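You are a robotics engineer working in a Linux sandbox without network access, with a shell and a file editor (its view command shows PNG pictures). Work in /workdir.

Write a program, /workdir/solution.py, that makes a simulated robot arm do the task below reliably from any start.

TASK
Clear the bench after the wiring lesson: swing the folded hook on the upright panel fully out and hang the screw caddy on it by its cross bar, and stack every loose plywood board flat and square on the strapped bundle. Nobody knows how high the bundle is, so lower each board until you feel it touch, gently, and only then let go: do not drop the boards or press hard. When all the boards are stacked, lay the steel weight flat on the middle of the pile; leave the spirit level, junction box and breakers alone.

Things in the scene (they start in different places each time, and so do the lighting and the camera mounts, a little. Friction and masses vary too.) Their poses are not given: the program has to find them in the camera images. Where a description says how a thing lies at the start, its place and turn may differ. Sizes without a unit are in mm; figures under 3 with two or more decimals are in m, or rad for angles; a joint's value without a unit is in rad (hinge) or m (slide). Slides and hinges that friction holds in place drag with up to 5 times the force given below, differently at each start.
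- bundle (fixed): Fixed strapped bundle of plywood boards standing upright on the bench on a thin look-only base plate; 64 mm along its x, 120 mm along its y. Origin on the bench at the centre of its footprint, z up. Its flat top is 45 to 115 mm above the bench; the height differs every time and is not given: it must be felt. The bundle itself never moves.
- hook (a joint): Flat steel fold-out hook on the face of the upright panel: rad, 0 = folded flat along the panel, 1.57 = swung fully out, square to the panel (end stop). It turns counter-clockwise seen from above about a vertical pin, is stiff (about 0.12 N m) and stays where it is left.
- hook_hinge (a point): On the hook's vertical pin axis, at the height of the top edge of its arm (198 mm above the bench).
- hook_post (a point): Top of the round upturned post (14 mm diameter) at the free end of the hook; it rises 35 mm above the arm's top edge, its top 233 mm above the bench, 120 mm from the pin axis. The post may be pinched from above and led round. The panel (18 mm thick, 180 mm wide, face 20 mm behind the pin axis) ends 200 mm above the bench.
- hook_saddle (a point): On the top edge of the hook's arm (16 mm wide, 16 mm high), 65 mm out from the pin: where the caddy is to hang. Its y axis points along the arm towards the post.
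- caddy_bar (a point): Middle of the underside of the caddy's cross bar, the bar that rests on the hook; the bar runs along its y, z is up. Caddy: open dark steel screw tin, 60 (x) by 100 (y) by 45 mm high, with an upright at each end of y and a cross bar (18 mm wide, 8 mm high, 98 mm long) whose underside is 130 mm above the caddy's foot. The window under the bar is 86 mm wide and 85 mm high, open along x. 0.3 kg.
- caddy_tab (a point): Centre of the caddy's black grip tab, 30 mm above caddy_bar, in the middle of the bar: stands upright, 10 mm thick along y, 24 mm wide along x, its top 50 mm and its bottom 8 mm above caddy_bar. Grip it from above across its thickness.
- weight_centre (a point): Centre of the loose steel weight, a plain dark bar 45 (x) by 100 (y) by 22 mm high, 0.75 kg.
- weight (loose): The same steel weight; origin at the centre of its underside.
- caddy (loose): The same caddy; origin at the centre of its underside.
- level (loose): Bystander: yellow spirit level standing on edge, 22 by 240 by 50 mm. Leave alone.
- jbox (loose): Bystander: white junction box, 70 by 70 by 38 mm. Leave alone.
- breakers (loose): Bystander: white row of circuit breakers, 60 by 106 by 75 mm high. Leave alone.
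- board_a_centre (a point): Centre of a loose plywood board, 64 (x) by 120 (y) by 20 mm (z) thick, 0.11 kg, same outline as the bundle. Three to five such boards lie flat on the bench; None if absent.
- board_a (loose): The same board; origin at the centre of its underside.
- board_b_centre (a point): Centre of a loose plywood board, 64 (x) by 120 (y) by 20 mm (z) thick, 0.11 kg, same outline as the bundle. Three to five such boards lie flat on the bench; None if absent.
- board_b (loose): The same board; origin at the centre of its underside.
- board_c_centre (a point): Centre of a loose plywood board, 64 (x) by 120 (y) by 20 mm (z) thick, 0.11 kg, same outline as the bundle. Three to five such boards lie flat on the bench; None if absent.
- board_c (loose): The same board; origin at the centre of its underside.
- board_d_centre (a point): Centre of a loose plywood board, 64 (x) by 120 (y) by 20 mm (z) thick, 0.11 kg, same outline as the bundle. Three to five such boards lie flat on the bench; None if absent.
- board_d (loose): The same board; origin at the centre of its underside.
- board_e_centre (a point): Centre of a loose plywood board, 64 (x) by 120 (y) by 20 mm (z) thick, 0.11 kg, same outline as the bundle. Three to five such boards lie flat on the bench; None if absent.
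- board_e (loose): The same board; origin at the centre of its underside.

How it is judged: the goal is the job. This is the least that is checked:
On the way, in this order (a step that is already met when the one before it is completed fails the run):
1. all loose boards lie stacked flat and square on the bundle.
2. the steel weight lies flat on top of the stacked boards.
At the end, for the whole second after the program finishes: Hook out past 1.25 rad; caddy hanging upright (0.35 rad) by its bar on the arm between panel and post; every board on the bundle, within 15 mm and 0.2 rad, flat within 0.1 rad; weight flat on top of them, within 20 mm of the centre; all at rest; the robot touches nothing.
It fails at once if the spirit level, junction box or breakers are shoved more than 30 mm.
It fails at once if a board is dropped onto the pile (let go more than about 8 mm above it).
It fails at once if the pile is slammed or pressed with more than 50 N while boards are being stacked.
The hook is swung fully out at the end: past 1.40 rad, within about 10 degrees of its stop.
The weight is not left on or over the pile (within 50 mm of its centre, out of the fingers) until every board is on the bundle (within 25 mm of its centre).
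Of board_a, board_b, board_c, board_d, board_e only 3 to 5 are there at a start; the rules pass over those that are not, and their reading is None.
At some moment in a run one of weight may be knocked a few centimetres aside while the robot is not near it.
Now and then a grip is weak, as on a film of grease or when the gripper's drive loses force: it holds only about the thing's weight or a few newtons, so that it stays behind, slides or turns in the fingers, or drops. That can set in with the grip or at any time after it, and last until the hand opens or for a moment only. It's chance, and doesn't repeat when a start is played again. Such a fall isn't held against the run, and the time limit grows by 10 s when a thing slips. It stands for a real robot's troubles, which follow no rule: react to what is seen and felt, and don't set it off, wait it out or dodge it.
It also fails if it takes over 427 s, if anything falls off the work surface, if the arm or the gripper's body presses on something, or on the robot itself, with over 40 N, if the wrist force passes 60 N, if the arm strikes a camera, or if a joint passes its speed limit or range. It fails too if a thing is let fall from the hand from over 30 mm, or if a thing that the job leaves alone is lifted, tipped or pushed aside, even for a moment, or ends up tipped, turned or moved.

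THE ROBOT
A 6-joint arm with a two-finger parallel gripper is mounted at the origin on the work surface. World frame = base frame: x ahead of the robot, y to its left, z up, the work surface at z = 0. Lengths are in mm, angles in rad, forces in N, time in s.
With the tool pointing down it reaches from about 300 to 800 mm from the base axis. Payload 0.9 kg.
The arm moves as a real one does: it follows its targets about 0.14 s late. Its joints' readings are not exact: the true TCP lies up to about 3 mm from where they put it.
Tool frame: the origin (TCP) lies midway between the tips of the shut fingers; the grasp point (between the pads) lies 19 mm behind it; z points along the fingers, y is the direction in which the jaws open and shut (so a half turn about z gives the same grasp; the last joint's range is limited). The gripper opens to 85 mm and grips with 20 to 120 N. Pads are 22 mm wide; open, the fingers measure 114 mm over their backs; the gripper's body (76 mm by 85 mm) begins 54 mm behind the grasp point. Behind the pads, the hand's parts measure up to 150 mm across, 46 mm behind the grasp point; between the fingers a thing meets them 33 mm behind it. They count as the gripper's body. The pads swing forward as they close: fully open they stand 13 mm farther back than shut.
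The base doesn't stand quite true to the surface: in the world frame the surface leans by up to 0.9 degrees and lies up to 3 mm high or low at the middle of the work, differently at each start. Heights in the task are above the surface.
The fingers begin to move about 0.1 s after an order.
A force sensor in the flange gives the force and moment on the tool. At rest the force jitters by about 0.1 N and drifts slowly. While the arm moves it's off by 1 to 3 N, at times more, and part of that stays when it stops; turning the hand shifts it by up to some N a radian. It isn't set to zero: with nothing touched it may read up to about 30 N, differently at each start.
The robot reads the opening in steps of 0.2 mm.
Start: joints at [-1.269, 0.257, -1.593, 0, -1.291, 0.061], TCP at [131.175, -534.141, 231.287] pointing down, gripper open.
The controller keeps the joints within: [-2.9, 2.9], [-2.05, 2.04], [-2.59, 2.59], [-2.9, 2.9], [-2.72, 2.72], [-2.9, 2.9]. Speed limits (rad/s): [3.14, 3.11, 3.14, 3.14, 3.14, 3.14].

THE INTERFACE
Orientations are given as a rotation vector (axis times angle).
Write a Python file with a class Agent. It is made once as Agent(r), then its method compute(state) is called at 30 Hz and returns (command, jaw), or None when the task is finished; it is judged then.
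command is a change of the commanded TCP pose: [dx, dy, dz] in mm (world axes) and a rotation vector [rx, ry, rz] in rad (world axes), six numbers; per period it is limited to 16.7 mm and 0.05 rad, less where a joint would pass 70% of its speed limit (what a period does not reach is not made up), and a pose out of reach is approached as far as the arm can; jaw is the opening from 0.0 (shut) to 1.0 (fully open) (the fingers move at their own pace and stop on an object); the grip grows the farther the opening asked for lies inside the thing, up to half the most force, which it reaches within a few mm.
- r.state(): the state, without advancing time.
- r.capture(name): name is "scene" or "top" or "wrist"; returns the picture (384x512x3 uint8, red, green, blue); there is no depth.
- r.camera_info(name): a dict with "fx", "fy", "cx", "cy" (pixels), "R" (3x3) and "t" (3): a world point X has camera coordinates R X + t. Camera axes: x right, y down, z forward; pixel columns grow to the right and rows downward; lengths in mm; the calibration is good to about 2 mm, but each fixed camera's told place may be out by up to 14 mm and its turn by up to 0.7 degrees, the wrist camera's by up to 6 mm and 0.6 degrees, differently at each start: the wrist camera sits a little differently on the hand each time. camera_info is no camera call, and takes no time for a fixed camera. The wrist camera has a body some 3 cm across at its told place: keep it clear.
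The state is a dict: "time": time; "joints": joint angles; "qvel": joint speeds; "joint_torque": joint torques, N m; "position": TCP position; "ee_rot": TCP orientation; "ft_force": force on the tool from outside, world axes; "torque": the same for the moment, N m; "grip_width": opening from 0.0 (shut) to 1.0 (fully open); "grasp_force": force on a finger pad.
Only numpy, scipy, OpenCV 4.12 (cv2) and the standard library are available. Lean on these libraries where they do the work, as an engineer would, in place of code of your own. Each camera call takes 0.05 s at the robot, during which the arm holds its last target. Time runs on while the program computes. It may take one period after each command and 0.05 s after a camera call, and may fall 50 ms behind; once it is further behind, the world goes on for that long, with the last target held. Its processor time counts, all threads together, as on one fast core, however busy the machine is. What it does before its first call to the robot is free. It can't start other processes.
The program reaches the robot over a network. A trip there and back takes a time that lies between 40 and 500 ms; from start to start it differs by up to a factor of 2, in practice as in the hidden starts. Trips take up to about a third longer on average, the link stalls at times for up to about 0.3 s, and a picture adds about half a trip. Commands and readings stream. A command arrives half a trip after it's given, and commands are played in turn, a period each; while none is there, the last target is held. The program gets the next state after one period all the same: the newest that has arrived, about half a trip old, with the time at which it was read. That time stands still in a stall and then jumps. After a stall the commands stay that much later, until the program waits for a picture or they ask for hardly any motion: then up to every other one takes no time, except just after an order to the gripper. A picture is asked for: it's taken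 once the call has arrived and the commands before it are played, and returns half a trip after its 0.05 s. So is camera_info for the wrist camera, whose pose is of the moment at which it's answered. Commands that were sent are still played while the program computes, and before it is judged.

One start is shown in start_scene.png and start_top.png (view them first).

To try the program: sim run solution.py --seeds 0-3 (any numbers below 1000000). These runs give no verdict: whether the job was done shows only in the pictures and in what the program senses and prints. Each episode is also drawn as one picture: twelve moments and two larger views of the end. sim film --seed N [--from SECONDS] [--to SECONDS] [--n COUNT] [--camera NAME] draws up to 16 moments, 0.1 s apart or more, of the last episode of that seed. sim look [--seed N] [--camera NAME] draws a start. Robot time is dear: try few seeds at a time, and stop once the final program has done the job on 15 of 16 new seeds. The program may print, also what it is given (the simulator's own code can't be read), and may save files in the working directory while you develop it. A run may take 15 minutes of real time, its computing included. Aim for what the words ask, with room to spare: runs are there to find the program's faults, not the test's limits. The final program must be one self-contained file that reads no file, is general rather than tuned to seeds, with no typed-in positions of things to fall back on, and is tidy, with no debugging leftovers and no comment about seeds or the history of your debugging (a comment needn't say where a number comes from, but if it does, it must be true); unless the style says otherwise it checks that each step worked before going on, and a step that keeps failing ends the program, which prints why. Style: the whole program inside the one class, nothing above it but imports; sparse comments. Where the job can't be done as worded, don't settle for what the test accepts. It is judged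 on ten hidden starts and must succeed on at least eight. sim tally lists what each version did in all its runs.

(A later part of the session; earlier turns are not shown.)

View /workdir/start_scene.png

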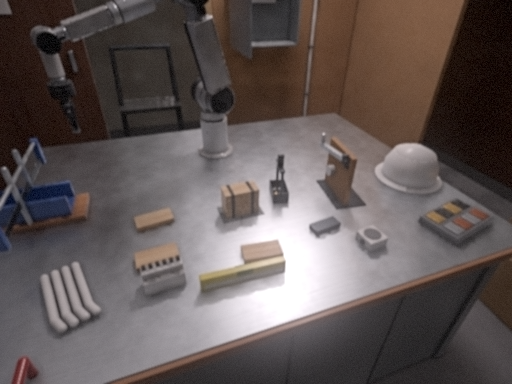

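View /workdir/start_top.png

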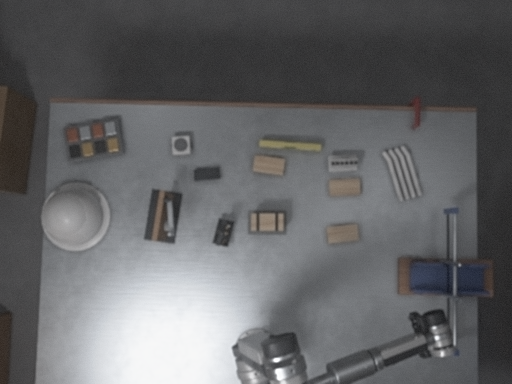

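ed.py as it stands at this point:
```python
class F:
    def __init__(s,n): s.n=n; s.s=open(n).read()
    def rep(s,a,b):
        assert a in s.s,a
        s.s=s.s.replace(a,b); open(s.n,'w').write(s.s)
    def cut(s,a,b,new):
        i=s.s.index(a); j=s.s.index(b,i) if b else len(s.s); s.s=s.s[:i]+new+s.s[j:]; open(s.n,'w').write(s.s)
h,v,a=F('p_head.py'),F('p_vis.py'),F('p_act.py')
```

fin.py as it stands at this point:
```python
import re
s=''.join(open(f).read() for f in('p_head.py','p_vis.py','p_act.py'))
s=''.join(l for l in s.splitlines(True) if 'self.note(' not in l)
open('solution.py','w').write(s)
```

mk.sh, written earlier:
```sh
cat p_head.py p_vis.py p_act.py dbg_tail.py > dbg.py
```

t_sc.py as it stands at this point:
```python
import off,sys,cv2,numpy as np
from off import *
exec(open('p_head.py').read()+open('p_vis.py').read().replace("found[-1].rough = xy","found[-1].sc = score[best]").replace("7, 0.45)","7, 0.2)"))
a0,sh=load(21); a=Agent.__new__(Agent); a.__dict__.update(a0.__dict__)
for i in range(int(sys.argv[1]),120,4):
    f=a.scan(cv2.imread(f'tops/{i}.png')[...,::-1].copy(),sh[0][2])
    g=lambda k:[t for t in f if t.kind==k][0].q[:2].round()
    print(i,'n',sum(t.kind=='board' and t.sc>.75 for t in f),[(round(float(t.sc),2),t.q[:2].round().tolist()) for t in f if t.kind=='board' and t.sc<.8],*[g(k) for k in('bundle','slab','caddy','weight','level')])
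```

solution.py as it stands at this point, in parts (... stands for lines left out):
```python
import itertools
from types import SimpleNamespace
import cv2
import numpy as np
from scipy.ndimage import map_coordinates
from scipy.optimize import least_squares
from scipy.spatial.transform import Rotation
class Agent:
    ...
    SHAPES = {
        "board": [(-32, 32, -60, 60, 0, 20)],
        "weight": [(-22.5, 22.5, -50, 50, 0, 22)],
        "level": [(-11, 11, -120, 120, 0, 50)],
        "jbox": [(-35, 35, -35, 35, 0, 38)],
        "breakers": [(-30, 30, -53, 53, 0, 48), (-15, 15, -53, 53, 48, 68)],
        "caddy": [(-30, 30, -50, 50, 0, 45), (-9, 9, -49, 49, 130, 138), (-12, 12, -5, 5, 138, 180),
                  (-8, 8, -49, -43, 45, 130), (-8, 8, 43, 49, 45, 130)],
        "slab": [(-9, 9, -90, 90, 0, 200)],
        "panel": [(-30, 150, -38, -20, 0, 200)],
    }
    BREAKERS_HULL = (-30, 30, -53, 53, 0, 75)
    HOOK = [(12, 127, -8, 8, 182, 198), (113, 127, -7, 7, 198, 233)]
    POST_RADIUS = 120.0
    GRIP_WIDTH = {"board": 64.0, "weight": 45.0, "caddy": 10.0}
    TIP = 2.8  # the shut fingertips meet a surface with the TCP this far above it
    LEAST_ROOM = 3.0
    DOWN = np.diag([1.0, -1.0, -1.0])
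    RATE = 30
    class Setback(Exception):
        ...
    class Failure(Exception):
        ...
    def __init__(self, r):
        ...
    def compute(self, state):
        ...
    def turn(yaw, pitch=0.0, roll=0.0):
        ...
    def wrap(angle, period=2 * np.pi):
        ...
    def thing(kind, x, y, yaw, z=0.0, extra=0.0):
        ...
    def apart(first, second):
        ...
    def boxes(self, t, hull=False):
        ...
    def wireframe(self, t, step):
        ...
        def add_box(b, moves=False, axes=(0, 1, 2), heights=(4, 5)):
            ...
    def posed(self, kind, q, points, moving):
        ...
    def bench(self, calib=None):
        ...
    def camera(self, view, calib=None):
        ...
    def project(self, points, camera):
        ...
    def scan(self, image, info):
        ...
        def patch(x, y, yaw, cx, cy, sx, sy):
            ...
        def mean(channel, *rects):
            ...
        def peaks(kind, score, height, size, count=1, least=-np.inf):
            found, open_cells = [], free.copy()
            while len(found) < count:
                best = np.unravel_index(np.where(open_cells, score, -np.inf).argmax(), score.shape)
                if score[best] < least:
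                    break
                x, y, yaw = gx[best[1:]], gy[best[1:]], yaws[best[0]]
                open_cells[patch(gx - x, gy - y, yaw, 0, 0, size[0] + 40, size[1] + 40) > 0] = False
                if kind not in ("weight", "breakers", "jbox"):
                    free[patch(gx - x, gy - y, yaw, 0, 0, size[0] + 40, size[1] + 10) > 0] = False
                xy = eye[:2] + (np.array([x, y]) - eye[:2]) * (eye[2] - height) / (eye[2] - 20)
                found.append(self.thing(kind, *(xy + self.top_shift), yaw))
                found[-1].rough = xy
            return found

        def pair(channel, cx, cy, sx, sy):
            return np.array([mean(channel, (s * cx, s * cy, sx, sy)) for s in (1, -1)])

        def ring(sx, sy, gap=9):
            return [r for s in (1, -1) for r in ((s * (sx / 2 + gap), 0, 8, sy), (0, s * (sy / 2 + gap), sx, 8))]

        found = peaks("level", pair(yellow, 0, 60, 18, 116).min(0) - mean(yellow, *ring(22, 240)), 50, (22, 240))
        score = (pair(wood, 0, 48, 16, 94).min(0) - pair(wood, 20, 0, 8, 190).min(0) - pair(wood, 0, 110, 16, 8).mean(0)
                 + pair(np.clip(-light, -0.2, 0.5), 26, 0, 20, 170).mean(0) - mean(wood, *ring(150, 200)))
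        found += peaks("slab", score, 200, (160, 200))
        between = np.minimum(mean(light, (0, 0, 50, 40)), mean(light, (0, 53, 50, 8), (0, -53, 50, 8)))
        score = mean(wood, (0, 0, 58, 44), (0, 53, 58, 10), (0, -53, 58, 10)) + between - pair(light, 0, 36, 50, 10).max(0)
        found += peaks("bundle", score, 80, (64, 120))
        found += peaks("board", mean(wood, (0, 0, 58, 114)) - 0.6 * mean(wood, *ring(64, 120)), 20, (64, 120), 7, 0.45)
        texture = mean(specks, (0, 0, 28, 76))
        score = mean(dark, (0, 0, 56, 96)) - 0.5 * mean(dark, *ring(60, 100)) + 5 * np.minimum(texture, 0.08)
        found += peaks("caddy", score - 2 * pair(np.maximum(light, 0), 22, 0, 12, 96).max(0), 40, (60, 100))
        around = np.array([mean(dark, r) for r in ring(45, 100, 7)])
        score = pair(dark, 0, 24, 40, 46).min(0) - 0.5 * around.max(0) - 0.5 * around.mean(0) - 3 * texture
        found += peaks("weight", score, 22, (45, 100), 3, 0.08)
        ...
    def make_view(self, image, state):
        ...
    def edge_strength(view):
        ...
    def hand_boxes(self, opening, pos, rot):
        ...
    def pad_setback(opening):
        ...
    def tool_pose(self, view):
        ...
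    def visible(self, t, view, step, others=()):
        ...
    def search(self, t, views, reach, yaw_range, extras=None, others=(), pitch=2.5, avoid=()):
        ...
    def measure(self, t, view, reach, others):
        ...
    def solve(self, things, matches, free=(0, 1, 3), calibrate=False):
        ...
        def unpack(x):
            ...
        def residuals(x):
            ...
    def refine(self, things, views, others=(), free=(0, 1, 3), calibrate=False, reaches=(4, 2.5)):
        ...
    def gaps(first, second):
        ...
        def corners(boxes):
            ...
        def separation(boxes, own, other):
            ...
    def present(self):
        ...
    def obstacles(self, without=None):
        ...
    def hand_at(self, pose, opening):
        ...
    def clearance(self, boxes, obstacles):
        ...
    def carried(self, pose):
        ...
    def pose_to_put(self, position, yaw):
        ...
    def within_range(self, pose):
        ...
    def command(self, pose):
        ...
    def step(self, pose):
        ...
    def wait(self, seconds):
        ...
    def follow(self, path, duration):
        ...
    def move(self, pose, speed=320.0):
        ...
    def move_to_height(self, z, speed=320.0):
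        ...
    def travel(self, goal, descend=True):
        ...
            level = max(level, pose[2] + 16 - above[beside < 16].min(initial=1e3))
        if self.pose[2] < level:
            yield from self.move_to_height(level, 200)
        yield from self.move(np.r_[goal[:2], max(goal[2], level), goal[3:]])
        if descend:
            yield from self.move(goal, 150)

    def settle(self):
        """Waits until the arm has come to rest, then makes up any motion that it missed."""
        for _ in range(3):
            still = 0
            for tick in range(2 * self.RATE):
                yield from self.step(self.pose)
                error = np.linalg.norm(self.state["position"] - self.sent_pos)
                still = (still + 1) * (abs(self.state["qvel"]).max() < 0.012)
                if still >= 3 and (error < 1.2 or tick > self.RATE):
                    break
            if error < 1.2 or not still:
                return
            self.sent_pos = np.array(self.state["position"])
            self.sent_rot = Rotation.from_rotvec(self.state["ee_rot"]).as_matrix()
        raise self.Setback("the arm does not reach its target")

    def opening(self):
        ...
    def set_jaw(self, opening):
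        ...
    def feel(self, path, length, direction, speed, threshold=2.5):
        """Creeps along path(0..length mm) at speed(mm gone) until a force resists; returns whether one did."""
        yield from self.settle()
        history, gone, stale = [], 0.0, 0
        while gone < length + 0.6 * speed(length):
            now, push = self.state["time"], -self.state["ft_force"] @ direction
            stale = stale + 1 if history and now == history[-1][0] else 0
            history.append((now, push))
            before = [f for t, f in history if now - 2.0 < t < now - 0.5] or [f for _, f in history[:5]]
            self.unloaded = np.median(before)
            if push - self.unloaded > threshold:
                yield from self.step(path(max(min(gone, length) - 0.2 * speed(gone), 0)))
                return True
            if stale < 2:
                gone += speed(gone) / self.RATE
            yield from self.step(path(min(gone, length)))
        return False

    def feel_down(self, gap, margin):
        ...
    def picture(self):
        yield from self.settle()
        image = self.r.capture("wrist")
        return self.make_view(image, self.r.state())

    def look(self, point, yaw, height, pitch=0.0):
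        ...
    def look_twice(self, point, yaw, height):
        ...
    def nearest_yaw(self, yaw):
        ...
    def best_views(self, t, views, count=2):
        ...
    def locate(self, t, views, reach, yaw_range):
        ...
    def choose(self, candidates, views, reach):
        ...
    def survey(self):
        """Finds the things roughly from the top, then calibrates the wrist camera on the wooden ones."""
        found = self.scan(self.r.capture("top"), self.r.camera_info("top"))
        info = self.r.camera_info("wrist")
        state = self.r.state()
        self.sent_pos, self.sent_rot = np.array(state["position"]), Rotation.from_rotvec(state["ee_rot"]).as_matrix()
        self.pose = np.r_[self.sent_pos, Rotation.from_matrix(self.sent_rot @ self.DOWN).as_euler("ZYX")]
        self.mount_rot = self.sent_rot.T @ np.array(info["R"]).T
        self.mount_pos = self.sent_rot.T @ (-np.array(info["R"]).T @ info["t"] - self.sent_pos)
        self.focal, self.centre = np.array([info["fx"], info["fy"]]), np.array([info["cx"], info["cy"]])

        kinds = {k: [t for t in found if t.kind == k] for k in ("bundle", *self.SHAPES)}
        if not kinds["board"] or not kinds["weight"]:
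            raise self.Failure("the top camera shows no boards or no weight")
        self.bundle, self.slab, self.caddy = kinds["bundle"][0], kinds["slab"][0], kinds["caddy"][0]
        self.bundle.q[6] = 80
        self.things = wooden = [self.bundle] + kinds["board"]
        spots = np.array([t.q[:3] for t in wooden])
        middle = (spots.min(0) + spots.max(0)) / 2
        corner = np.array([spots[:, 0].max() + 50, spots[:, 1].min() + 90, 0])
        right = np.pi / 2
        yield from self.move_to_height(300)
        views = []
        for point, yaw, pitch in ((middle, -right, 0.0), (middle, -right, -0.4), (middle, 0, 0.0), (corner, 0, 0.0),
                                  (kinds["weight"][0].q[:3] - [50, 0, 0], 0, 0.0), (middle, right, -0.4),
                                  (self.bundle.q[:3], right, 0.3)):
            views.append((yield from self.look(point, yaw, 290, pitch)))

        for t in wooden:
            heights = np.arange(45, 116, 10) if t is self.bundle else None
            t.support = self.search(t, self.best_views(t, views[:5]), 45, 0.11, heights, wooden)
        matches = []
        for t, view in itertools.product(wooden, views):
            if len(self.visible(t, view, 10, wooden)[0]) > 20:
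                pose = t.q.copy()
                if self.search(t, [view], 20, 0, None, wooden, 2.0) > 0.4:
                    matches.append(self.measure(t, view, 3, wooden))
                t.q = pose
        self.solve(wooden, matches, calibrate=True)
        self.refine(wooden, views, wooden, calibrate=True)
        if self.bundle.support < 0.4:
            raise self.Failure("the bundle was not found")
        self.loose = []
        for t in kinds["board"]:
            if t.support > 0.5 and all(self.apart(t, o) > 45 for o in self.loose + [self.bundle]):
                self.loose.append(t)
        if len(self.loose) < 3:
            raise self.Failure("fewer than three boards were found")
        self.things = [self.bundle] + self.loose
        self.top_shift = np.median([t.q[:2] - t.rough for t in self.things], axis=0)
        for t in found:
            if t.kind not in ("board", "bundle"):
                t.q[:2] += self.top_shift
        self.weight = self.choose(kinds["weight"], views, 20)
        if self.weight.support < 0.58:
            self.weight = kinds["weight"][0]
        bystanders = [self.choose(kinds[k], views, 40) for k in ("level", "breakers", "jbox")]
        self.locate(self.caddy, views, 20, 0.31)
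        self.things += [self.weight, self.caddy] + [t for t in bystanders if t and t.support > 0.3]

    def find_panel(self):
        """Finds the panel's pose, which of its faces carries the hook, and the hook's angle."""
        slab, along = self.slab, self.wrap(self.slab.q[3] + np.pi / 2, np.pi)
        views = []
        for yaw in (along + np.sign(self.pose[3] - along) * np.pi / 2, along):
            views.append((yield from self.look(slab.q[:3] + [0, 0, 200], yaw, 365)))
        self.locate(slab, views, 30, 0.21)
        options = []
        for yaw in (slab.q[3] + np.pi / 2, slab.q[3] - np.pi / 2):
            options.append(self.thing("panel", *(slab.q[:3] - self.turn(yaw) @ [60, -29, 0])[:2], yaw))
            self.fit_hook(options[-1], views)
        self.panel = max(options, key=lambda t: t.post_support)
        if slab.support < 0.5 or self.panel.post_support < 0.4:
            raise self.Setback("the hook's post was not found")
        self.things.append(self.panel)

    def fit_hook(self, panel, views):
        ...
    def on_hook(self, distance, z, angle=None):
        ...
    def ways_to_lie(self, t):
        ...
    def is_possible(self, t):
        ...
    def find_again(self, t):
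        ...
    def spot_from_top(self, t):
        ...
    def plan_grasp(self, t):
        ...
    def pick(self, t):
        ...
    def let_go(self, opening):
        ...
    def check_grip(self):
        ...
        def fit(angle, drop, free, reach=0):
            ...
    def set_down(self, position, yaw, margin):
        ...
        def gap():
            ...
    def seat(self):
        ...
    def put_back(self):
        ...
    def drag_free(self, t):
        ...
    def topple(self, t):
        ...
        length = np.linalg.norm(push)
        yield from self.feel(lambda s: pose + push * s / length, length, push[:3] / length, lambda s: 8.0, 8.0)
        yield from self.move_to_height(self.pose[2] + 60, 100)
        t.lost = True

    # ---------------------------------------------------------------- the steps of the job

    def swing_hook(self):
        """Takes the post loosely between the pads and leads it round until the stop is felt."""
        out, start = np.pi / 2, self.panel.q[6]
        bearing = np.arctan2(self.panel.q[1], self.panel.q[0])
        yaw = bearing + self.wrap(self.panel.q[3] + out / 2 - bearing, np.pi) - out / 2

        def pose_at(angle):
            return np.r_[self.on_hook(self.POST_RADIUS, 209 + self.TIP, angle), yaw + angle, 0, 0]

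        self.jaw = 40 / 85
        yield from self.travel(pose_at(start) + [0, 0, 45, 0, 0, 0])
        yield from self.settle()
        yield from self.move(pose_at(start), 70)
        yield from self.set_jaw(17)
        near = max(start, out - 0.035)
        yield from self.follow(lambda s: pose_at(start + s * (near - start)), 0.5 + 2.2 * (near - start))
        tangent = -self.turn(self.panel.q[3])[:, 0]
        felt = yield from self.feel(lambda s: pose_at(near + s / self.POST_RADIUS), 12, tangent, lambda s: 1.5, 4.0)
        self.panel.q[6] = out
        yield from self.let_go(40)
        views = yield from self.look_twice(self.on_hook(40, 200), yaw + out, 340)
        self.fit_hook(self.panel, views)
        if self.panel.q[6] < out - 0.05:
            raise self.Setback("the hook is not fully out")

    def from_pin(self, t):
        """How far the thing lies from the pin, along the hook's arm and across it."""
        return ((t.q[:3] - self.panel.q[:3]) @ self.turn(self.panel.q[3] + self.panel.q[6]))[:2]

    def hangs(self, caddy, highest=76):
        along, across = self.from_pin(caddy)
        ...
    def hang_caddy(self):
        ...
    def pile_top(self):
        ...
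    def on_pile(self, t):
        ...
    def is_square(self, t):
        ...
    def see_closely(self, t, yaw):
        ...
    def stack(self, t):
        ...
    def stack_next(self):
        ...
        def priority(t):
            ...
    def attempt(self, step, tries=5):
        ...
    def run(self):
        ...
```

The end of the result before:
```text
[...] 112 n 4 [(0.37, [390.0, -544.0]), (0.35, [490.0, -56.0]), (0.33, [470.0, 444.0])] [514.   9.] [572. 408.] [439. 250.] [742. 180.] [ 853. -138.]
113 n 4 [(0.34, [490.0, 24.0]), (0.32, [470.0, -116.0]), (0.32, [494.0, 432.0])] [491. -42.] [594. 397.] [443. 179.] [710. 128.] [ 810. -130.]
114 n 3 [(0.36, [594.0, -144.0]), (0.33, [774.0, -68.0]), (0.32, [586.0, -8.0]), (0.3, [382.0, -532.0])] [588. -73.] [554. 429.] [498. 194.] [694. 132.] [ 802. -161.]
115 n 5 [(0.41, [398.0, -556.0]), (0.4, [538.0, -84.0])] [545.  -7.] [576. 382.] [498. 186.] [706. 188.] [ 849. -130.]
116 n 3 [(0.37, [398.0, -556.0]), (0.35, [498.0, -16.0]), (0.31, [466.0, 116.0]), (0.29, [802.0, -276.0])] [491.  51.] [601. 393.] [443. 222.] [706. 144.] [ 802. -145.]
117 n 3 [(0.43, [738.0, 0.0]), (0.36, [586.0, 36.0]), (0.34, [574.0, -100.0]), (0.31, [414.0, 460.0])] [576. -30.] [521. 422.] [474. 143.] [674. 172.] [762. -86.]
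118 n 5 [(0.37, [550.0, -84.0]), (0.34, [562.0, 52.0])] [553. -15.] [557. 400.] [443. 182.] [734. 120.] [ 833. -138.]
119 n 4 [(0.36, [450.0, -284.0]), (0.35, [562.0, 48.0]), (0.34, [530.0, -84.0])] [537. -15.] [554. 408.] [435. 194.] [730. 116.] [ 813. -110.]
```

```bash
cd /workdir; python3 -c "
import cv2;cv2.imwrite('m.png',cv2.resize(cv2.imread('tops/71.png')[100:320,80:440],None,fx=3,fy=3,interpolation=cv2.INTER_CUBIC))"
```

View /workdir/m.png

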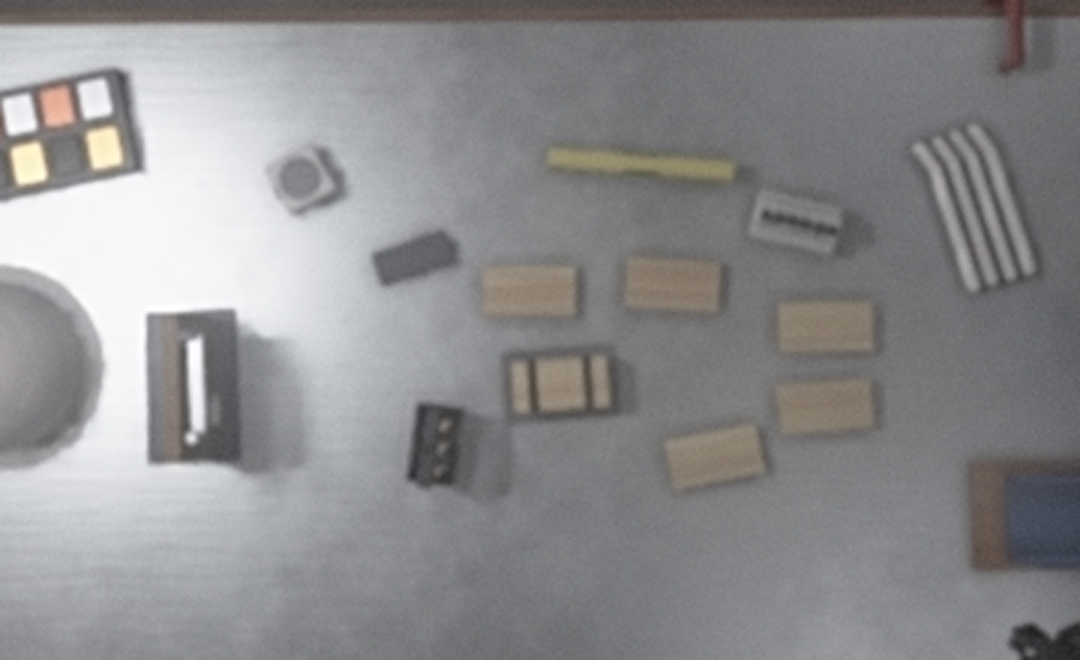

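```bash
cd /workdir; cat o[0-3].txt | sort -n > prev.txt; python3 - <<'E'
from ed import *
s=v.s; i=s.index("        score = (pair(wood, 0, 48"); j=s.index("        between = ")
slab=s[i:j]; v.rep(slab,"")
v.cut('        found += peaks("board"','        texture','''        board = mean(wood, (0, 0, 58, 114)) - 0.6 * mean(wood, *ring(64, 120))
        found += peaks("board", board, 20, (64, 120), 5, 0.88)
'''+slab+'''        found += peaks("board", board, 20, (64, 120), 5, 0.6)
''')
E
sed -i 's/g=lambda k:\[t for t in f if t.kind==k\]\[0\].q\[:2\].round()/g=lambda k:[t for t in f if t.kind==k][0].q[:2].round()/' t_sc.py
for i in 0 1 2 3; do python3 t_sc.py $i > o$i.txt & done; wait; cat o[0-3].txt | sort -n > now.txt; f(){ sed -E 's/\[\(.*\)\] //; s/\[\] //' $1; }; diff <(f prev.txt) <(f now.txt); grep '(' now.txt; python3 fin.py; sh mk.sh; awk 'length>120{print FNR": "length}' solution.py; sed -n 72,85p solution.py
```

```text
5c5
< 4 n 3 [518.  16.] [514. 433.] [526. 151.] [710. 172.] [ 829. -173.]
---
> 4 n 3 [518.  16.] [514. 433.] [518. 147.] [710. 172.] [ 829. -173.]
66c66
< 65 n 5 [502.  20.] [634. 371.] [490. 159.] [702. 108.] [ 841. -126.]
---
> 65 n 5 [502.  20.] [634. 371.] [494. 155.] [702. 108.] [ 841. -126.]
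72c72
< 71 n 4 [ 572. -360.] [488. -19.] [435. 135.] [674. 160.] [ 790. -138.]
---
> 71 n 5 [506. -22.] [503. 437.] [435. 135.] [674. 160.] [ 790. -138.]
45 n 4 [(0.78, [646.0, -32.0])] [510. -19.] [568. 364.] [482. 198.] [686. 148.] [ 790. -157.]
51 n 4 [(0.65, [514.0, -92.0])] [533. -15.] [565. 375.] [451. 254.] [718. 104.] [ 817. -130.]

    @staticmethod
    def turn(yaw, pitch=0.0, roll=0.0):
        return Rotation.from_euler("ZYX", [yaw, pitch, roll]).as_matrix()

    @staticmethod
    def wrap(angle, period=2 * np.pi):
        return (angle + period / 2) % period - period / 2

    @staticmethod
    def thing(kind, x, y, yaw, z=0.0, extra=0.0):
        return SimpleNamespace(kind=kind, q=np.array([x, y, z, yaw, 0.0, 0.0, extra]), support=0.0, lost=False,
                               outline_only=False)
```

```bash
cd /workdir; python3 - <<'E'
from ed import *
v.rep("free[patch(gx - x, gy - y, yaw, 0, 0, size[0] + 40, size[1] + 10) > 0] = False","free[:] = open_cells")
v.rep("50, (22, 240))","50, (22, 210))")
a.cut("        self.loose = []\n        for t in kinds","        if len(self.loose) < 3",'''        self.things = [self.bundle]
        for t in sorted(kinds["board"], key=lambda t: -t.support):
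            if t.support > 0.5 and self.is_possible(t):
                self.things.append(t)
        self.loose = self.things[1:]
''')
a.rep("        self.things = [self.bundle] + self.loose\n","")
E
for i in 0 1 2 3; do python3 t_sc.py $i > o$i.txt & done; wait; cat o[0-3].txt | sort -n > now.txt; f(){ sed -E 's/\[\(.*\)\] //; s/\[\] //' $1; }; diff <(f prev.txt) <(f now.txt); grep '(' now.txt; python3 fin.py; sh mk.sh; sim run solution.py --seeds 200-203
```

```text
5c5
< 4 n 3 [518.  16.] [514. 433.] [526. 151.] [710. 172.] [ 829. -173.]
---
> 4 n 3 [518.  16.] [514. 433.] [518. 147.] [710. 172.] [ 829. -173.]
66c66
< 65 n 5 [502.  20.] [634. 371.] [490. 159.] [702. 108.] [ 841. -126.]
---
> 65 n 5 [502.  20.] [634. 371.] [494. 155.] [702. 108.] [ 841. -126.]
72c72
< 71 n 4 [ 572. -360.] [488. -19.] [435. 135.] [674. 160.] [ 790. -138.]
---
> 71 n 5 [506. -22.] [503. 437.] [435. 135.] [674. 160.] [ 790. -138.]
45 n 4 [(0.78, [646.0, -32.0])] [510. -19.] [568. 364.] [482. 198.] [686. 148.] [ 790. -157.]
seed 200: ran (237.52 s, 8.33 s of it while the program computed)
  peaks (forces smoothed over 0.04 s; joint_speed as a share of its limit): {'wrist_N': 26.13, 'joint_speed': 0.61}
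  printed:
    52 s: hook out at 1.58 rad
    83 s: caddy hung 64 mm from the pin
    112 s: board on the pile, 1.0 mm off centre
    136 s: board on the pile, 0.3 mm off centre
    160 s: board on the pile, 0.6 mm off centre
    185 s: board on the pile, 0.9 mm off centre
    212 s: board on the pile, 0.2 mm off centre
    236 s: weight on the pile, 1.5 mm off centre
    236 s: done: hook out, caddy hung, 5 boards and the weight stacked
seed 201: ran (230.57 s, 9.08 s of it while the program computed)
  peaks (forces smoothed over 0.04 s; joint_speed as a share of its limit): {'wrist_N': 27.7, 'joint_speed': 0.63}
  printed:
    50 s: hook out at 1.57 rad
    82 s: caddy hung 64 mm from the pin
    109 s: board on the pile, 0.6 mm off centre
    134 s: board on the pile, 0.5 mm off centre
    142 s: the board slipped out of the fingers
    170 s: board on the pile, 0.6 mm off centre
    196 s: board on the pile, 0.2 mm off centre
    229 s: weight on the pile, 1.4 mm off centre
    229 s: done: hook out, caddy hung, 4 boards and the weight stacked
seed 202: ran (226.67 s, 8.91 s of it while the program computed)
  peaks (forces smoothed over 0.04 s; joint_speed as a share of its limit): {'wrist_N': 28.65, 'joint_speed': 0.59}
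  printed:
    53 s: hook out at 1.56 rad
    84 s: caddy hung 64 mm from the pin
    111 s: board on the pile, 0.9 mm off centre
    134 s: board on the pile, 0.9 mm off centre
    157 s: board on the pile, 0.8 mm off centre
    166 s: the board slipped out of the fingers
    195 s: board on the pile, 0.9 mm off centre
    225 s: weight on the pile, 0.9 mm off centre
    225 s: done: hook out, caddy hung, 4 boards and the weight stacked
seed 203: ran (175.93 s, 7.08 s of it while the program computed)
  peaks (forces smoothed over 0.04 s; joint_speed as a share of its limit): {'wrist_N': 24.63, 'joint_speed': 0.61}
  printed:
    48 s: hook out at 1.58 rad
    79 s: caddy hung 65 mm from the pin
    104 s: board on the pile, 0.5 mm off centre
    127 s: board on the pile, 0.4 mm off centre
    151 s: board on the pile, 0.7 mm off centre
    174 s: weight on the pile, 1.3 mm off centre
    174 s: done: hook out, caddy hung, 3 boards and the weight stacked
seed 200 drawn, picture: /workdir/pics/film_21_200.png
seed 201 drawn, picture: /workdir/pics/film_21_201.png
seed 202 drawn, picture: /workdir/pics/film_21_202.png
seed 203 drawn, picture: /workdir/pics/film_21_203.png
4 run
```

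View /workdir/pics/film_21_201.png

```bash
cd /workdir; sim run solution.py --seeds 204-209 | grep -v "board on the pile"
```

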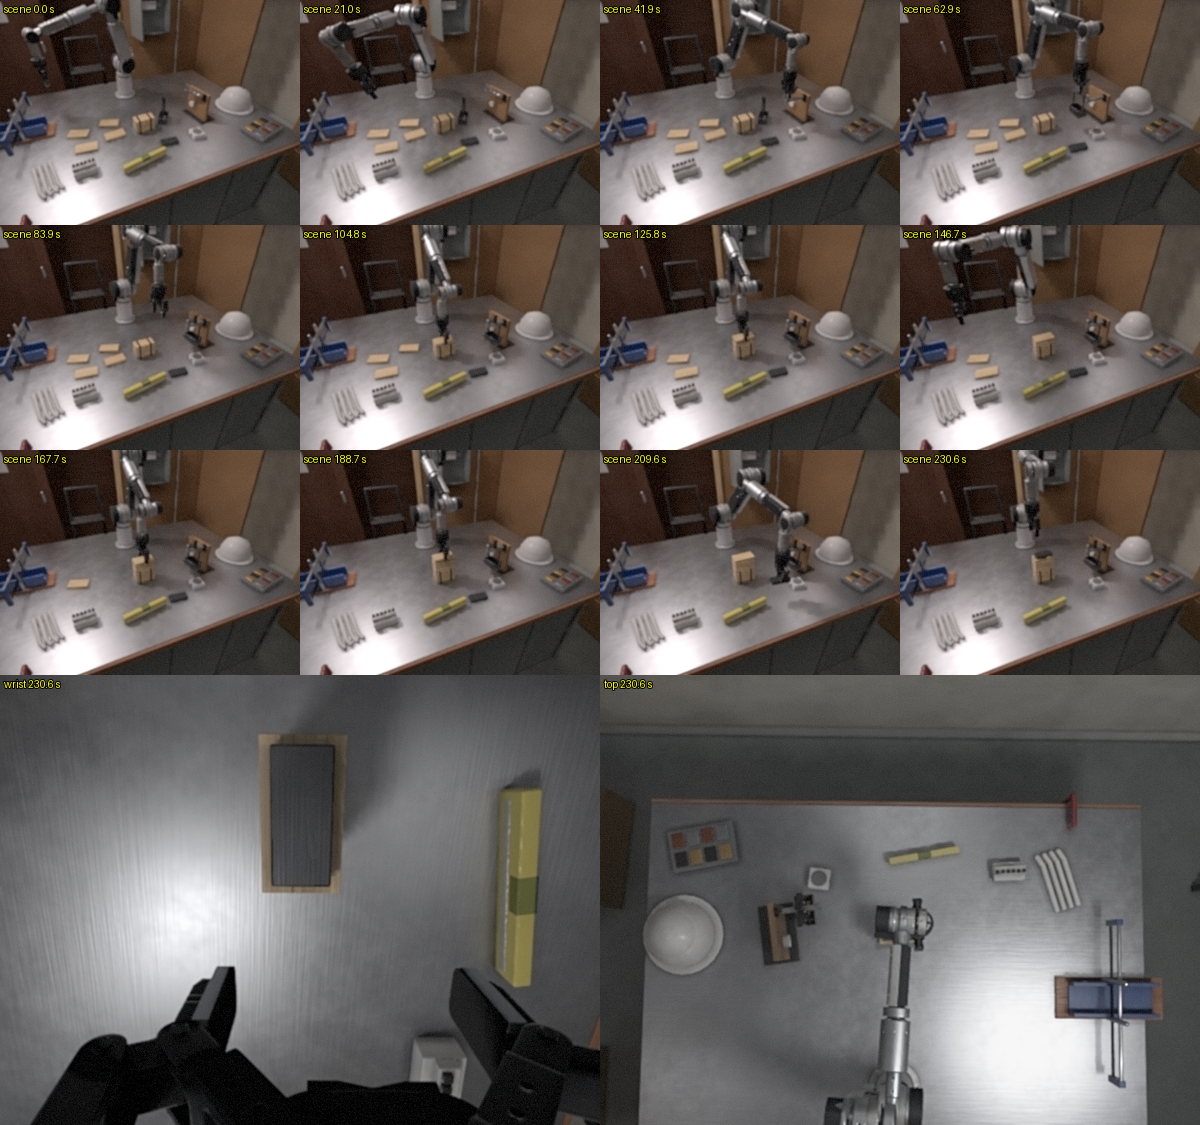

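```text
seed 204: stopped at 55.40 s: the force at the wrist passed 60 N (55.4 s, 5.86 s of it while the program computed)
  peaks (forces smoothed over 0.04 s; joint_speed as a share of its limit): {'wrist_N': 60.77, 'joint_speed': 0.58}
  printed:
    46 s: the arm does not reach its target
seed 205: ran (185.21 s, 7.45 s of it while the program computed)
  peaks (forces smoothed over 0.04 s; joint_speed as a share of its limit): {'wrist_N': 28.89, 'joint_speed': 0.62}
  printed:
    51 s: hook out at 1.57 rad
    82 s: caddy hung 65 mm from the pin
    183 s: weight on the pile, 1.0 mm off centre
    183 s: done: hook out, caddy hung, 3 boards and the weight stacked
seed 206: stopped at 51.58 s: the force at the wrist passed 60 N (51.58 s, 6.59 s of it while the program computed)
  peaks (forces smoothed over 0.04 s; joint_speed as a share of its limit): {'wrist_N': 60.82, 'joint_speed': 0.61}
  printed:
    44 s: the arm does not reach its target
seed 207: ran (178.65 s, 7.28 s of it while the program computed)
  peaks (forces smoothed over 0.04 s; joint_speed as a share of its limit): {'wrist_N': 28.82, 'joint_speed': 0.62}
  printed:
    48 s: hook out at 1.54 rad
    78 s: caddy hung 64 mm from the pin
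    177 s: weight on the pile, 1.1 mm off centre
    177 s: done: hook out, caddy hung, 3 boards and the weight stacked
seed 208: stopped at 53.65 s: the force at the wrist passed 60 N (53.65 s, 5.98 s of it while the program computed)
  peaks (forces smoothed over 0.04 s; joint_speed as a share of its limit): {'wrist_N': 60.02, 'joint_speed': 0.6}
  printed:
    44 s: the arm does not reach its target
seed 209: stopped at 50.95 s: the force at the wrist passed 60 N (50.95 s, 6.01 s of it while the program computed)
  peaks (forces smoothed over 0.04 s; joint_speed as a share of its limit): {'wrist_N': 60.04, 'joint_speed': 0.62}
  printed:
    41 s: the arm does not reach its target
seed 204 drawn, picture: /workdir/pics/film_27_204.png
seed 205 drawn, picture: /workdir/pics/film_27_205.png
seed 206 drawn, picture: /workdir/pics/film_27_206.png
seed 207 drawn, picture: /workdir/pics/film_27_207.png
seed 208 drawn, picture: /workdir/pics/film_27_208.png
seed 209 drawn, picture: /workdir/pics/film_27_209.png
6 run
```

```bash
cd /workdir; sed -i 's/st\[.time.\] > 424/st["time"] > float(open("d\/tmax").read())/' dbg_tail.py; echo 45 > d/tmax; sh mk.sh; sim run dbg.py --seeds 209 | cut -c1-200; python3 - <<'E'
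import pickle,glob,numpy as np
np.set_printoptions(precision=2,suppress=True,linewidth=200)
log=pickle.load(open(sorted(glob.glob('d/run_*'))[-1],'rb'))[0]
for r in log[log[:,0]>33][::8]: print(r[:1],r[1:4],r[10:13]-r[1:4],r[4:9])
E
echo 424 > d/tmax
```

```text
seed 209: ran (46.56 s, 5.5 s of it while the program computed)
  peaks (forces smoothed over 0.04 s; joint_speed as a share of its limit): {'wrist_N': 7.97, 'joint_speed': 0.62}
  printed:
    [22.7] survey [ 0.69  1.11  7.01 -0.02 -0.05  0.04  1.68  0.32  0.12] [477.22  -5.98   0.     2.9    0.     0.    52.72] bundle:0.84 board:0.88 board:0.79 board:0.78 weight:0.90 caddy:0.85 level:0
    [30.2] sides 0.929 [np.float64(0.575), np.float64(0.15)]
    d/run_1799227440.pk
seed 209 drawn, picture: /workdir/pics/film_28_209.png
1 run
[33.01] [476.24 364.85 257.55] [ -0.02  -0.1  -27.38] [ -7.66  -2.95 -13.29  39.95   0.  ]
[33.28] [476.2  364.81 241.37] [ -0.02   0.02 -24.36] [ -7.38  -2.32 -13.92  39.95   0.  ]
[33.54] [476.13 364.73 223.52] [ 0.05  0.11 -7.85] [ -7.14  -2.51 -14.01  39.95   0.  ]
[33.81] [476.17 364.75 216.17] [ 0.02  0.08 -0.5 ] [ -7.95  -3.53 -14.1   34.09   0.  ]
[34.09] [476.24 364.82 216.05] [-0.06  0.02 -0.38] [ -7.26  -3.05 -13.53  17.05   0.  ]
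[34.35] [476.22 364.8  216.01] [-0.14 -3.21 -0.37] [ -7.37  -3.29 -13.71  17.05   0.  ]
[34.62] [475.61 364.2  214.91] [  0.56 -10.35   0.69] [ -7.59  -2.23 -14.13  17.05   0.  ]
[34.87] [475.53 360.34 213.74] [  1.72 -17.96   1.79] [ -7.62   2.12 -14.18  17.05   2.53]
[35.15] [475.89 350.1  213.76] [  4.26 -21.91   1.69] [ -9.34   1.66 -13.79  17.05   2.56]
[35.42] [477.6  337.15 213.76] [  7.99 -24.74   1.59] [ -8.61   1.73 -13.47  17.05   2.59]
[35.68] [481.43 322.06 213.74] [ 12.46 -25.74   1.5 ] [-10.34   0.55 -12.75  17.05   2.61]
[35.95] [487.98 305.87 213.69] [ 16.95 -24.67   1.44] [-11.84  -0.79 -12.83  17.05   2.64]
[36.22] [497.34 289.88 213.66] [ 20.75 -21.82   1.38] [-10.09   0.69 -13.29  17.05   2.5 ]
[36.49] [509.14 274.83 213.87] [ 23.17 -17.23   1.08] [ -9.32  -0.44 -14.81  17.05   2.54]
[36.75] [522.19 263.05 213.77] [ 24.18 -13.     1.11] [-11.39  -3.14 -13.62  17.05   2.57]
[37.02] [536.15 253.64 213.65] [22.77 -8.47  1.17] [-11.67  -3.54 -13.82  17.05   2.62]
[37.27] [548.59 247.37 213.54] [20.15 -4.94  1.25] [-10.97  -6.53 -13.43  17.05   2.66]
[37.56] [560.92 242.79 213.43] [13.83 -1.6   1.33] [-12.09  -7.41 -13.08  17.05   2.69]
[37.82] [568.69 240.65 213.36] [7.46 0.29 1.4 ] [-11.82  -8.8  -12.32  17.05   2.7 ]
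[38.08] [572.53 239.79 213.33] [3.62 1.15 1.43] [-11.    -9.91 -11.79  17.05   2.69]
[38.35] [572.87 239.73 213.34] [3.29 1.21 1.43] [-11.18  -9.44 -13.    17.05   2.67]
[38.62] [572.87 239.73 213.34] [3.28 1.21 1.43] [-10.98  -9.51 -12.87  17.05   2.67]
[38.88] [572.87 239.73 213.34] [3.32 1.2  1.43] [-10.9   -9.4  -12.54  17.05   2.67]
[39.15] [572.9  239.74 213.35] [3.29 1.19 1.41] [-11.53  -9.98 -13.82  17.05   2.72]
[39.42] [575.31 240.89 213.9 ] [0.88 0.04 0.86] [-11.66 -10.27 -15.62  17.05   2.65]
[39.68] [575.33 240.9  213.91] [0.86 0.03 0.85] [-11.5  -10.34 -15.89  17.05   2.65]
[39.95] [575.33 240.9  213.91] [0.86 0.03 0.85] [-11.6  -10.19 -16.07  17.05   2.65]
[40.21] [575.33 240.91 213.91] [0.86 0.03 0.85] [-11.85 -10.47 -15.82  17.05   2.65]
[40.48] [575.58 240.99 214.15] [ 1.01 -0.12  0.61] [-10.6   -7.94 -17.99  17.05   2.56]
[40.74] [575.68 241.04 214.27] [ 1.3  -0.24  0.49] [-10.93  -6.94 -17.67  17.05   2.56]
[41.01] [576.29 241.03 214.4 ] [ 1.09 -0.29  0.35] [-10.89  -8.51 -17.65  17.05   2.59]
[41.28] [576.81 240.94 214.4 ] [ 0.96 -0.26  0.36] [-10.72  -9.09 -17.31  17.05   2.6 ]
[41.56] [577.33 240.85 214.4 ] [ 0.84 -0.23  0.36] [-11.19  -9.74 -17.35  17.05   2.62]
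[41.83] [577.83 240.76 214.39] [ 0.74 -0.2   0.36] [-11.28  -9.97 -16.89  17.05   2.63]
[42.09] [578.33 240.68 214.39] [ 0.63 -0.18  0.36] [-11.5  -10.25 -16.27  17.05   2.64]
[42.36] [578.86 240.59 214.39] [ 0.5  -0.14  0.36] [-11.6   -9.06 -16.45  17.05   2.63]
[42.61] [579.36 240.63 214.47] [ 0.39 -0.23  0.28] [-11.62  -9.46 -16.34  17.05   2.61]
[42.88] [579.77 240.61 214.49] [ 0.38 -0.27  0.26] [-10.63  -9.5  -16.72  17.05   2.6 ]
[43.15] [580.17 240.54 214.49] [ 0.38 -0.26  0.26] [-10.61  -9.23 -16.8   17.05   2.6 ]
[43.42] [580.59 240.48 214.48] [ 0.36 -0.25  0.26] [-11.11  -9.63 -16.94  17.05   2.6 ]
[43.68] [580.98 240.42 214.48] [ 0.36 -0.24  0.26] [-10.82  -9.51 -16.28  17.05   2.6 ]
[43.94] [581.37 240.37 214.48] [ 0.37 -0.24  0.27] [-11.58  -9.37 -16.15  17.05   2.6 ]
[44.21] [581.78 240.32 214.48] [ 0.36 -0.23  0.27] [-10.68  -8.7  -16.64  17.05   2.6 ]
[44.48] [582.2  240.26 214.48] [ 0.34 -0.22  0.27] [-10.86  -9.54 -16.71  17.05   2.6 ]
[44.76] [582.61 240.21 214.47] [ 0.32 -0.21  0.27] [-11.06  -9.58 -16.99  17.05   2.6 ]
[45.02] [583.02 240.16 214.47] [ 0.31 -0.2   0.27] [-10.7   -9.4  -16.74  17.05   2.6 ]
```

```bash
cd /workdir; python3 - <<'E'
from ed import *
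a.rep('''    def settle(self):
        """Waits until the arm has come to rest, then makes up any motion that it missed."""''','''    def settle(self, in_contact=False):
        """Waits until the arm has come to rest; in free space it then makes up any motion that it missed."""''')
a.rep("if error < 1.2 or not still:","if error < 1.2 or in_contact or not still:")
a.rep("""        yield from self.settle()
        history, gone""","""        yield from self.settle(in_contact=True)
        history, gone""")
a.cut("    def swing_hook(self):","    def from_pin",'''    def see_hook(self, yaw):
        views = yield from self.look_twice(self.on_hook(40, 200, np.pi / 2), yaw, 340)
        self.fit_hook(self.panel, views)
        self.hook_seen = self.panel.post_support > 0.3
        self.note('hook', self.panel.q, self.panel.post_support, view=views[0], things=[self.panel])
        if not self.hook_seen:
            raise self.Setback("the hook's post is not to be seen")

    def swing_hook(self):
        """Takes the post loosely between the pads and leads it round until the stop is felt."""
        out = np.pi / 2
        bearing = np.arctan2(self.panel.q[1], self.panel.q[0])
        yaw = bearing + self.wrap(self.panel.q[3] + out / 2 - bearing, np.pi) - out / 2

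        def pose_at(angle):
            return np.r_[self.on_hook(self.POST_RADIUS, 209 + self.TIP, angle), yaw + angle, 0, 0]

        if not self.hook_seen:
            yield from self.see_hook(yaw + out)
        start = self.panel.q[6]
        self.jaw = 40 / 85
        yield from self.travel(pose_at(start) + [0, 0, 45, 0, 0, 0])
        yield from self.settle()
        yield from self.move(pose_at(start), 70)
        self.hook_seen = False
        yield from self.set_jaw(17)
        near = max(start, out - 0.025)
        yield from self.follow(lambda s: pose_at(start + s * (near - start)), 0.5 + 2.2 * (near - start))
        tangent = -self.turn(self.panel.q[3])[:, 0]
        yield from self.feel(lambda s: pose_at(near + s / self.POST_RADIUS), 15, tangent, lambda s: 1.5, 4.0)
        self.note('stop', self.pose[3] - yaw)
        self.panel.q[6] = out
        yield from self.let_go(40)
        yield from self.see_hook(yaw + out)
        if self.panel.q[6] < out - 0.05:
            raise self.Setback("the hook is not fully out")
        self.report(f"hook out at {self.panel.q[6]:.2f} rad")

''')
a.rep("        self.things.append(self.panel)\n","        self.things.append(self.panel)\n        self.hook_seen = True\n")
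E
python3 fin.py; sh mk.sh; echo 56 > d/tmax; for s in 204 206 208; do sim run dbg.py --seeds $s | cut -c1-150 | grep -v survey;  python3 - <<'E'
import pickle,glob,numpy as np
np.set_printoptions(precision=2,suppress=True,linewidth=200)
log,notes=pickle.load(open(sorted(glob.glob('d/run_*'))[-1],'rb'))[:2]
t=[n[0] for n in notes if n[1]=='stop'][0]
for r in log[(log[:,0]>t-7)&(log[:,0]<t+1.5)][::18]: print(r[:1],r[1:4],r[10:13]-r[1:4],r[4:9])
E
done; echo 424 > d/tmax
```

```text
seed 204: ran (57.74 s, 6.16 s of it while the program computed)
  peaks (forces smoothed over 0.04 s; joint_speed as a share of its limit): {'wrist_N': 11.0, 'joint_speed': 0.59}
  printed:
    [34.8] sides 0.987 [np.float64(0.725), np.float64(0.125)]
    [49.4] stop 1.613
    [54.7] hook [527.18 415.59   0.     3.31   0.     0.     1.58] 0.475
    55 s: hook out at 1.58 rad
    d/run_1799227505.pk
seed 204 drawn, picture: /workdir/pics/film_29_204.png
1 run
[42.42] [511.92 293.24 211.01] [29.27  1.92  1.72] [-2.67  2.76 -5.11 17.05  2.15]
[43.07] [537.95 293.14 211.18] [5.27 2.28 1.55] [-2.42 -3.77 -7.25 17.05  2.3 ]
[43.66] [541.56 293.59 211.24] [1.65 1.83 1.5 ] [-1.43 -3.4  -6.61 17.05  2.24]
[44.27] [541.56 293.59 211.24] [2.44 1.95 1.5 ] [-1.57 -3.23 -6.46 17.05  2.24]
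[44.86] [542.47 293.83 211.34] [2.42 1.86 1.4 ] [-1.5  -3.04 -7.22 17.05  2.24]
[45.48] [543.36 293.95 211.35] [2.42 1.87 1.4 ] [-2.12 -2.6  -6.53 17.05  2.24]
[46.07] [544.22 294.08 211.35] [2.45 1.89 1.4 ] [-1.3  -2.88 -7.11 17.05  2.23]
[46.62] [545.06 294.21 211.35] [2.5  1.92 1.4 ] [-1.79 -2.91 -7.19 17.05  2.24]
[47.26] [546.02 294.37 211.35] [2.41 1.93 1.4 ] [-2.09 -3.05 -6.72 17.05  2.24]
[47.88] [546.92 294.53 211.35] [2.4  1.94 1.4 ] [-1.34 -3.47 -6.18 17.05  2.24]
[48.47] [547.8  294.69 211.36] [2.4  1.95 1.4 ] [-1.72 -2.67 -7.21 17.05  2.24]
[49.05] [547.98 294.74 211.31] [3.1  2.08 1.45] [-4.55 -2.91 -5.72 17.05  3.5 ]
[49.67] [548.03 294.8  211.26] [3.15 2.05 1.5 ] [-7.59 -2.9  -5.   17.05  5.1 ]
[50.27] [551.1  296.36 213.19] [0.08 0.48 0.64] [ 2.49  0.72 -5.2  39.95  0.  ]
[50.87] [552.01 296.91 215.39] [-0.93 -0.28 45.04] [ 3.18  1.57 -5.9  39.95  0.  ]
seed 206: ran (57.61 s, 6.76 s of it while the program computed)
  peaks (forces smoothed over 0.04 s; joint_speed as a share of its limit): {'wrist_N': 10.84, 'joint_speed': 0.61}
  printed:
    [32.7] sides 0.983 [np.float64(0.825), np.float64(0.125)]
    [46.3] stop 1.605
    [51.2] hook [579.85 360.03   0.     3.19   0.     0.     1.57] 0.6
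    51 s: hook out at 1.57 rad
    [54.9] caddy [450.7  276.51   0.     1.54   0.     0.     0.  ] 0.792
    d/run_1799227544.pk
seed 206 drawn, picture: /workdir/pics/film_30_206.png
1 run
[39.29] [524.35 251.58 203.9 ] [28.17 -8.4   2.56] [ 9.56  6.61  4.5  17.05  2.13]
[39.88] [557.46 240.76 204.22] [19.5  -0.37  2.44] [ 7.76  3.96  6.05 17.05  2.15]
[40.49] [578.66 238.98 204.54] [2.46 1.45 2.15] [ 8.53  0.55  3.04 17.05  2.2 ]
[41.08] [580.09 238.99 204.58] [1.03 1.43 2.12] [ 8.42  0.42  2.74 17.05  2.17]
[41.69] [580.09 238.99 204.58] [1.62 1.44 2.12] [ 8.43  0.09  2.85 17.05  2.16]
[42.28] [581.01 239.08 204.63] [1.61 1.38 2.08] [ 9.03 -0.1   3.15 17.05  2.17]
[42.89] [581.87 239.1  204.64] [1.65 1.4  2.08] [ 8.63 -0.05  2.69 17.05  2.16]
[43.49] [582.78 239.14 204.65] [1.64 1.41 2.07] [ 8.63  0.28  3.3  17.05  2.16]
[44.08] [583.67 239.18 204.66] [1.64 1.42 2.07] [ 8.96  0.08  3.17 17.05  2.16]
[44.68] [584.58 239.22 204.67] [1.63 1.43 2.07] [ 8.79  1.1   3.91 17.05  2.16]
[45.29] [585.5  239.27 204.68] [1.61 1.44 2.06] [ 9.52  1.17  3.46 17.05  2.16]
[45.88] [585.67 239.31 204.63] [2.34 1.48 2.12] [ 6.35  0.67  5.   17.05  3.5 ]
[46.49] [585.72 239.35 204.58] [2.54 1.45 2.17] [ 3.67  0.13  5.78 17.05  5.03]
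[47.08] [588.35 240.3  206.05] [-0.13  0.51  4.71] [13.71  3.98  4.76 39.95  0.  ]
[47.69] [588.55 240.37 218.95] [-0.69  0.45 37.52] [13.12  3.51  3.62 39.95  0.  ]
seed 208: ran (57.62 s, 6.42 s of it while the program computed)
  peaks (forces smoothed over 0.04 s; joint_speed as a share of its limit): {'wrist_N': 11.28, 'joint_speed': 0.6}
  printed:
    [33.0] sides 0.991 [np.float64(0.675), np.float64(0.125)]
    [47.8] stop 1.614
    [52.6] hook [616.3  362.22   0.     3.07   0.     0.     1.57] 0.85
    53 s: hook out at 1.57 rad
    d/run_1799227584.pk
seed 208 drawn, picture: /workdir/pics/film_31_208.png
1 run
[40.79] [587.63 241.96 214.52] [15.3  -0.93  0.37] [-9.91  6.19 -0.19 17.05  2.34]
[41.4] [601.85 239.41 214.48] [2.02 1.52 0.42] [-10.74   2.36   0.09  17.05   2.43]
[41.98] [601.96 239.4  214.49] [1.91 1.53 0.4 ] [-11.01   2.13  -0.1   17.05   2.43]
[42.6] [602.02 239.42 214.48] [2.74 1.42 0.4 ] [-11.42   1.27  -0.42  17.05   2.45]
[43.2] [603.02 239.29 214.48] [2.64 1.47 0.4 ] [-12.05   1.72  -0.32  17.05   2.44]
[43.8] [603.92 239.2  214.48] [2.63 1.49 0.4 ] [-11.33   1.12  -0.08  17.05   2.44]
[44.4] [604.82 239.11 214.48] [2.63 1.51 0.41] [-11.29   1.08   0.22  17.05   2.44]
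[44.98] [605.71 239.03 214.47] [2.64 1.53 0.41] [-11.04   1.47  -0.68  17.05   2.44]
[45.59] [606.61 238.96 214.47] [2.64 1.54 0.41] [-11.22   1.15  -0.27  17.05   2.44]
[46.2] [607.52 238.9  214.47] [2.63 1.56 0.41] [-11.24   1.21  -0.84  17.05   2.44]
[46.8] [608.41 238.84 214.47] [2.63 1.58 0.41] [-11.5    1.82  -0.62  17.05   2.44]
[47.39] [608.57 238.86 214.43] [3.37 1.51 0.44] [-14.36   1.58   0.76  17.05   3.79]
[47.99] [608.66 238.89 214.39] [3.44 1.48 0.48] [-17.12   2.49   1.88  17.05   5.45]
[48.59] [611.99 239.67 215.36] [0.12 0.66 3.53] [-6.34  3.18 -0.1  39.95  0.  ]
[49.18] [612.43 239.62 226.05] [-0.25  0.23 38.54] [-5.17  3.37  0.01 39.95  0.  ]
```

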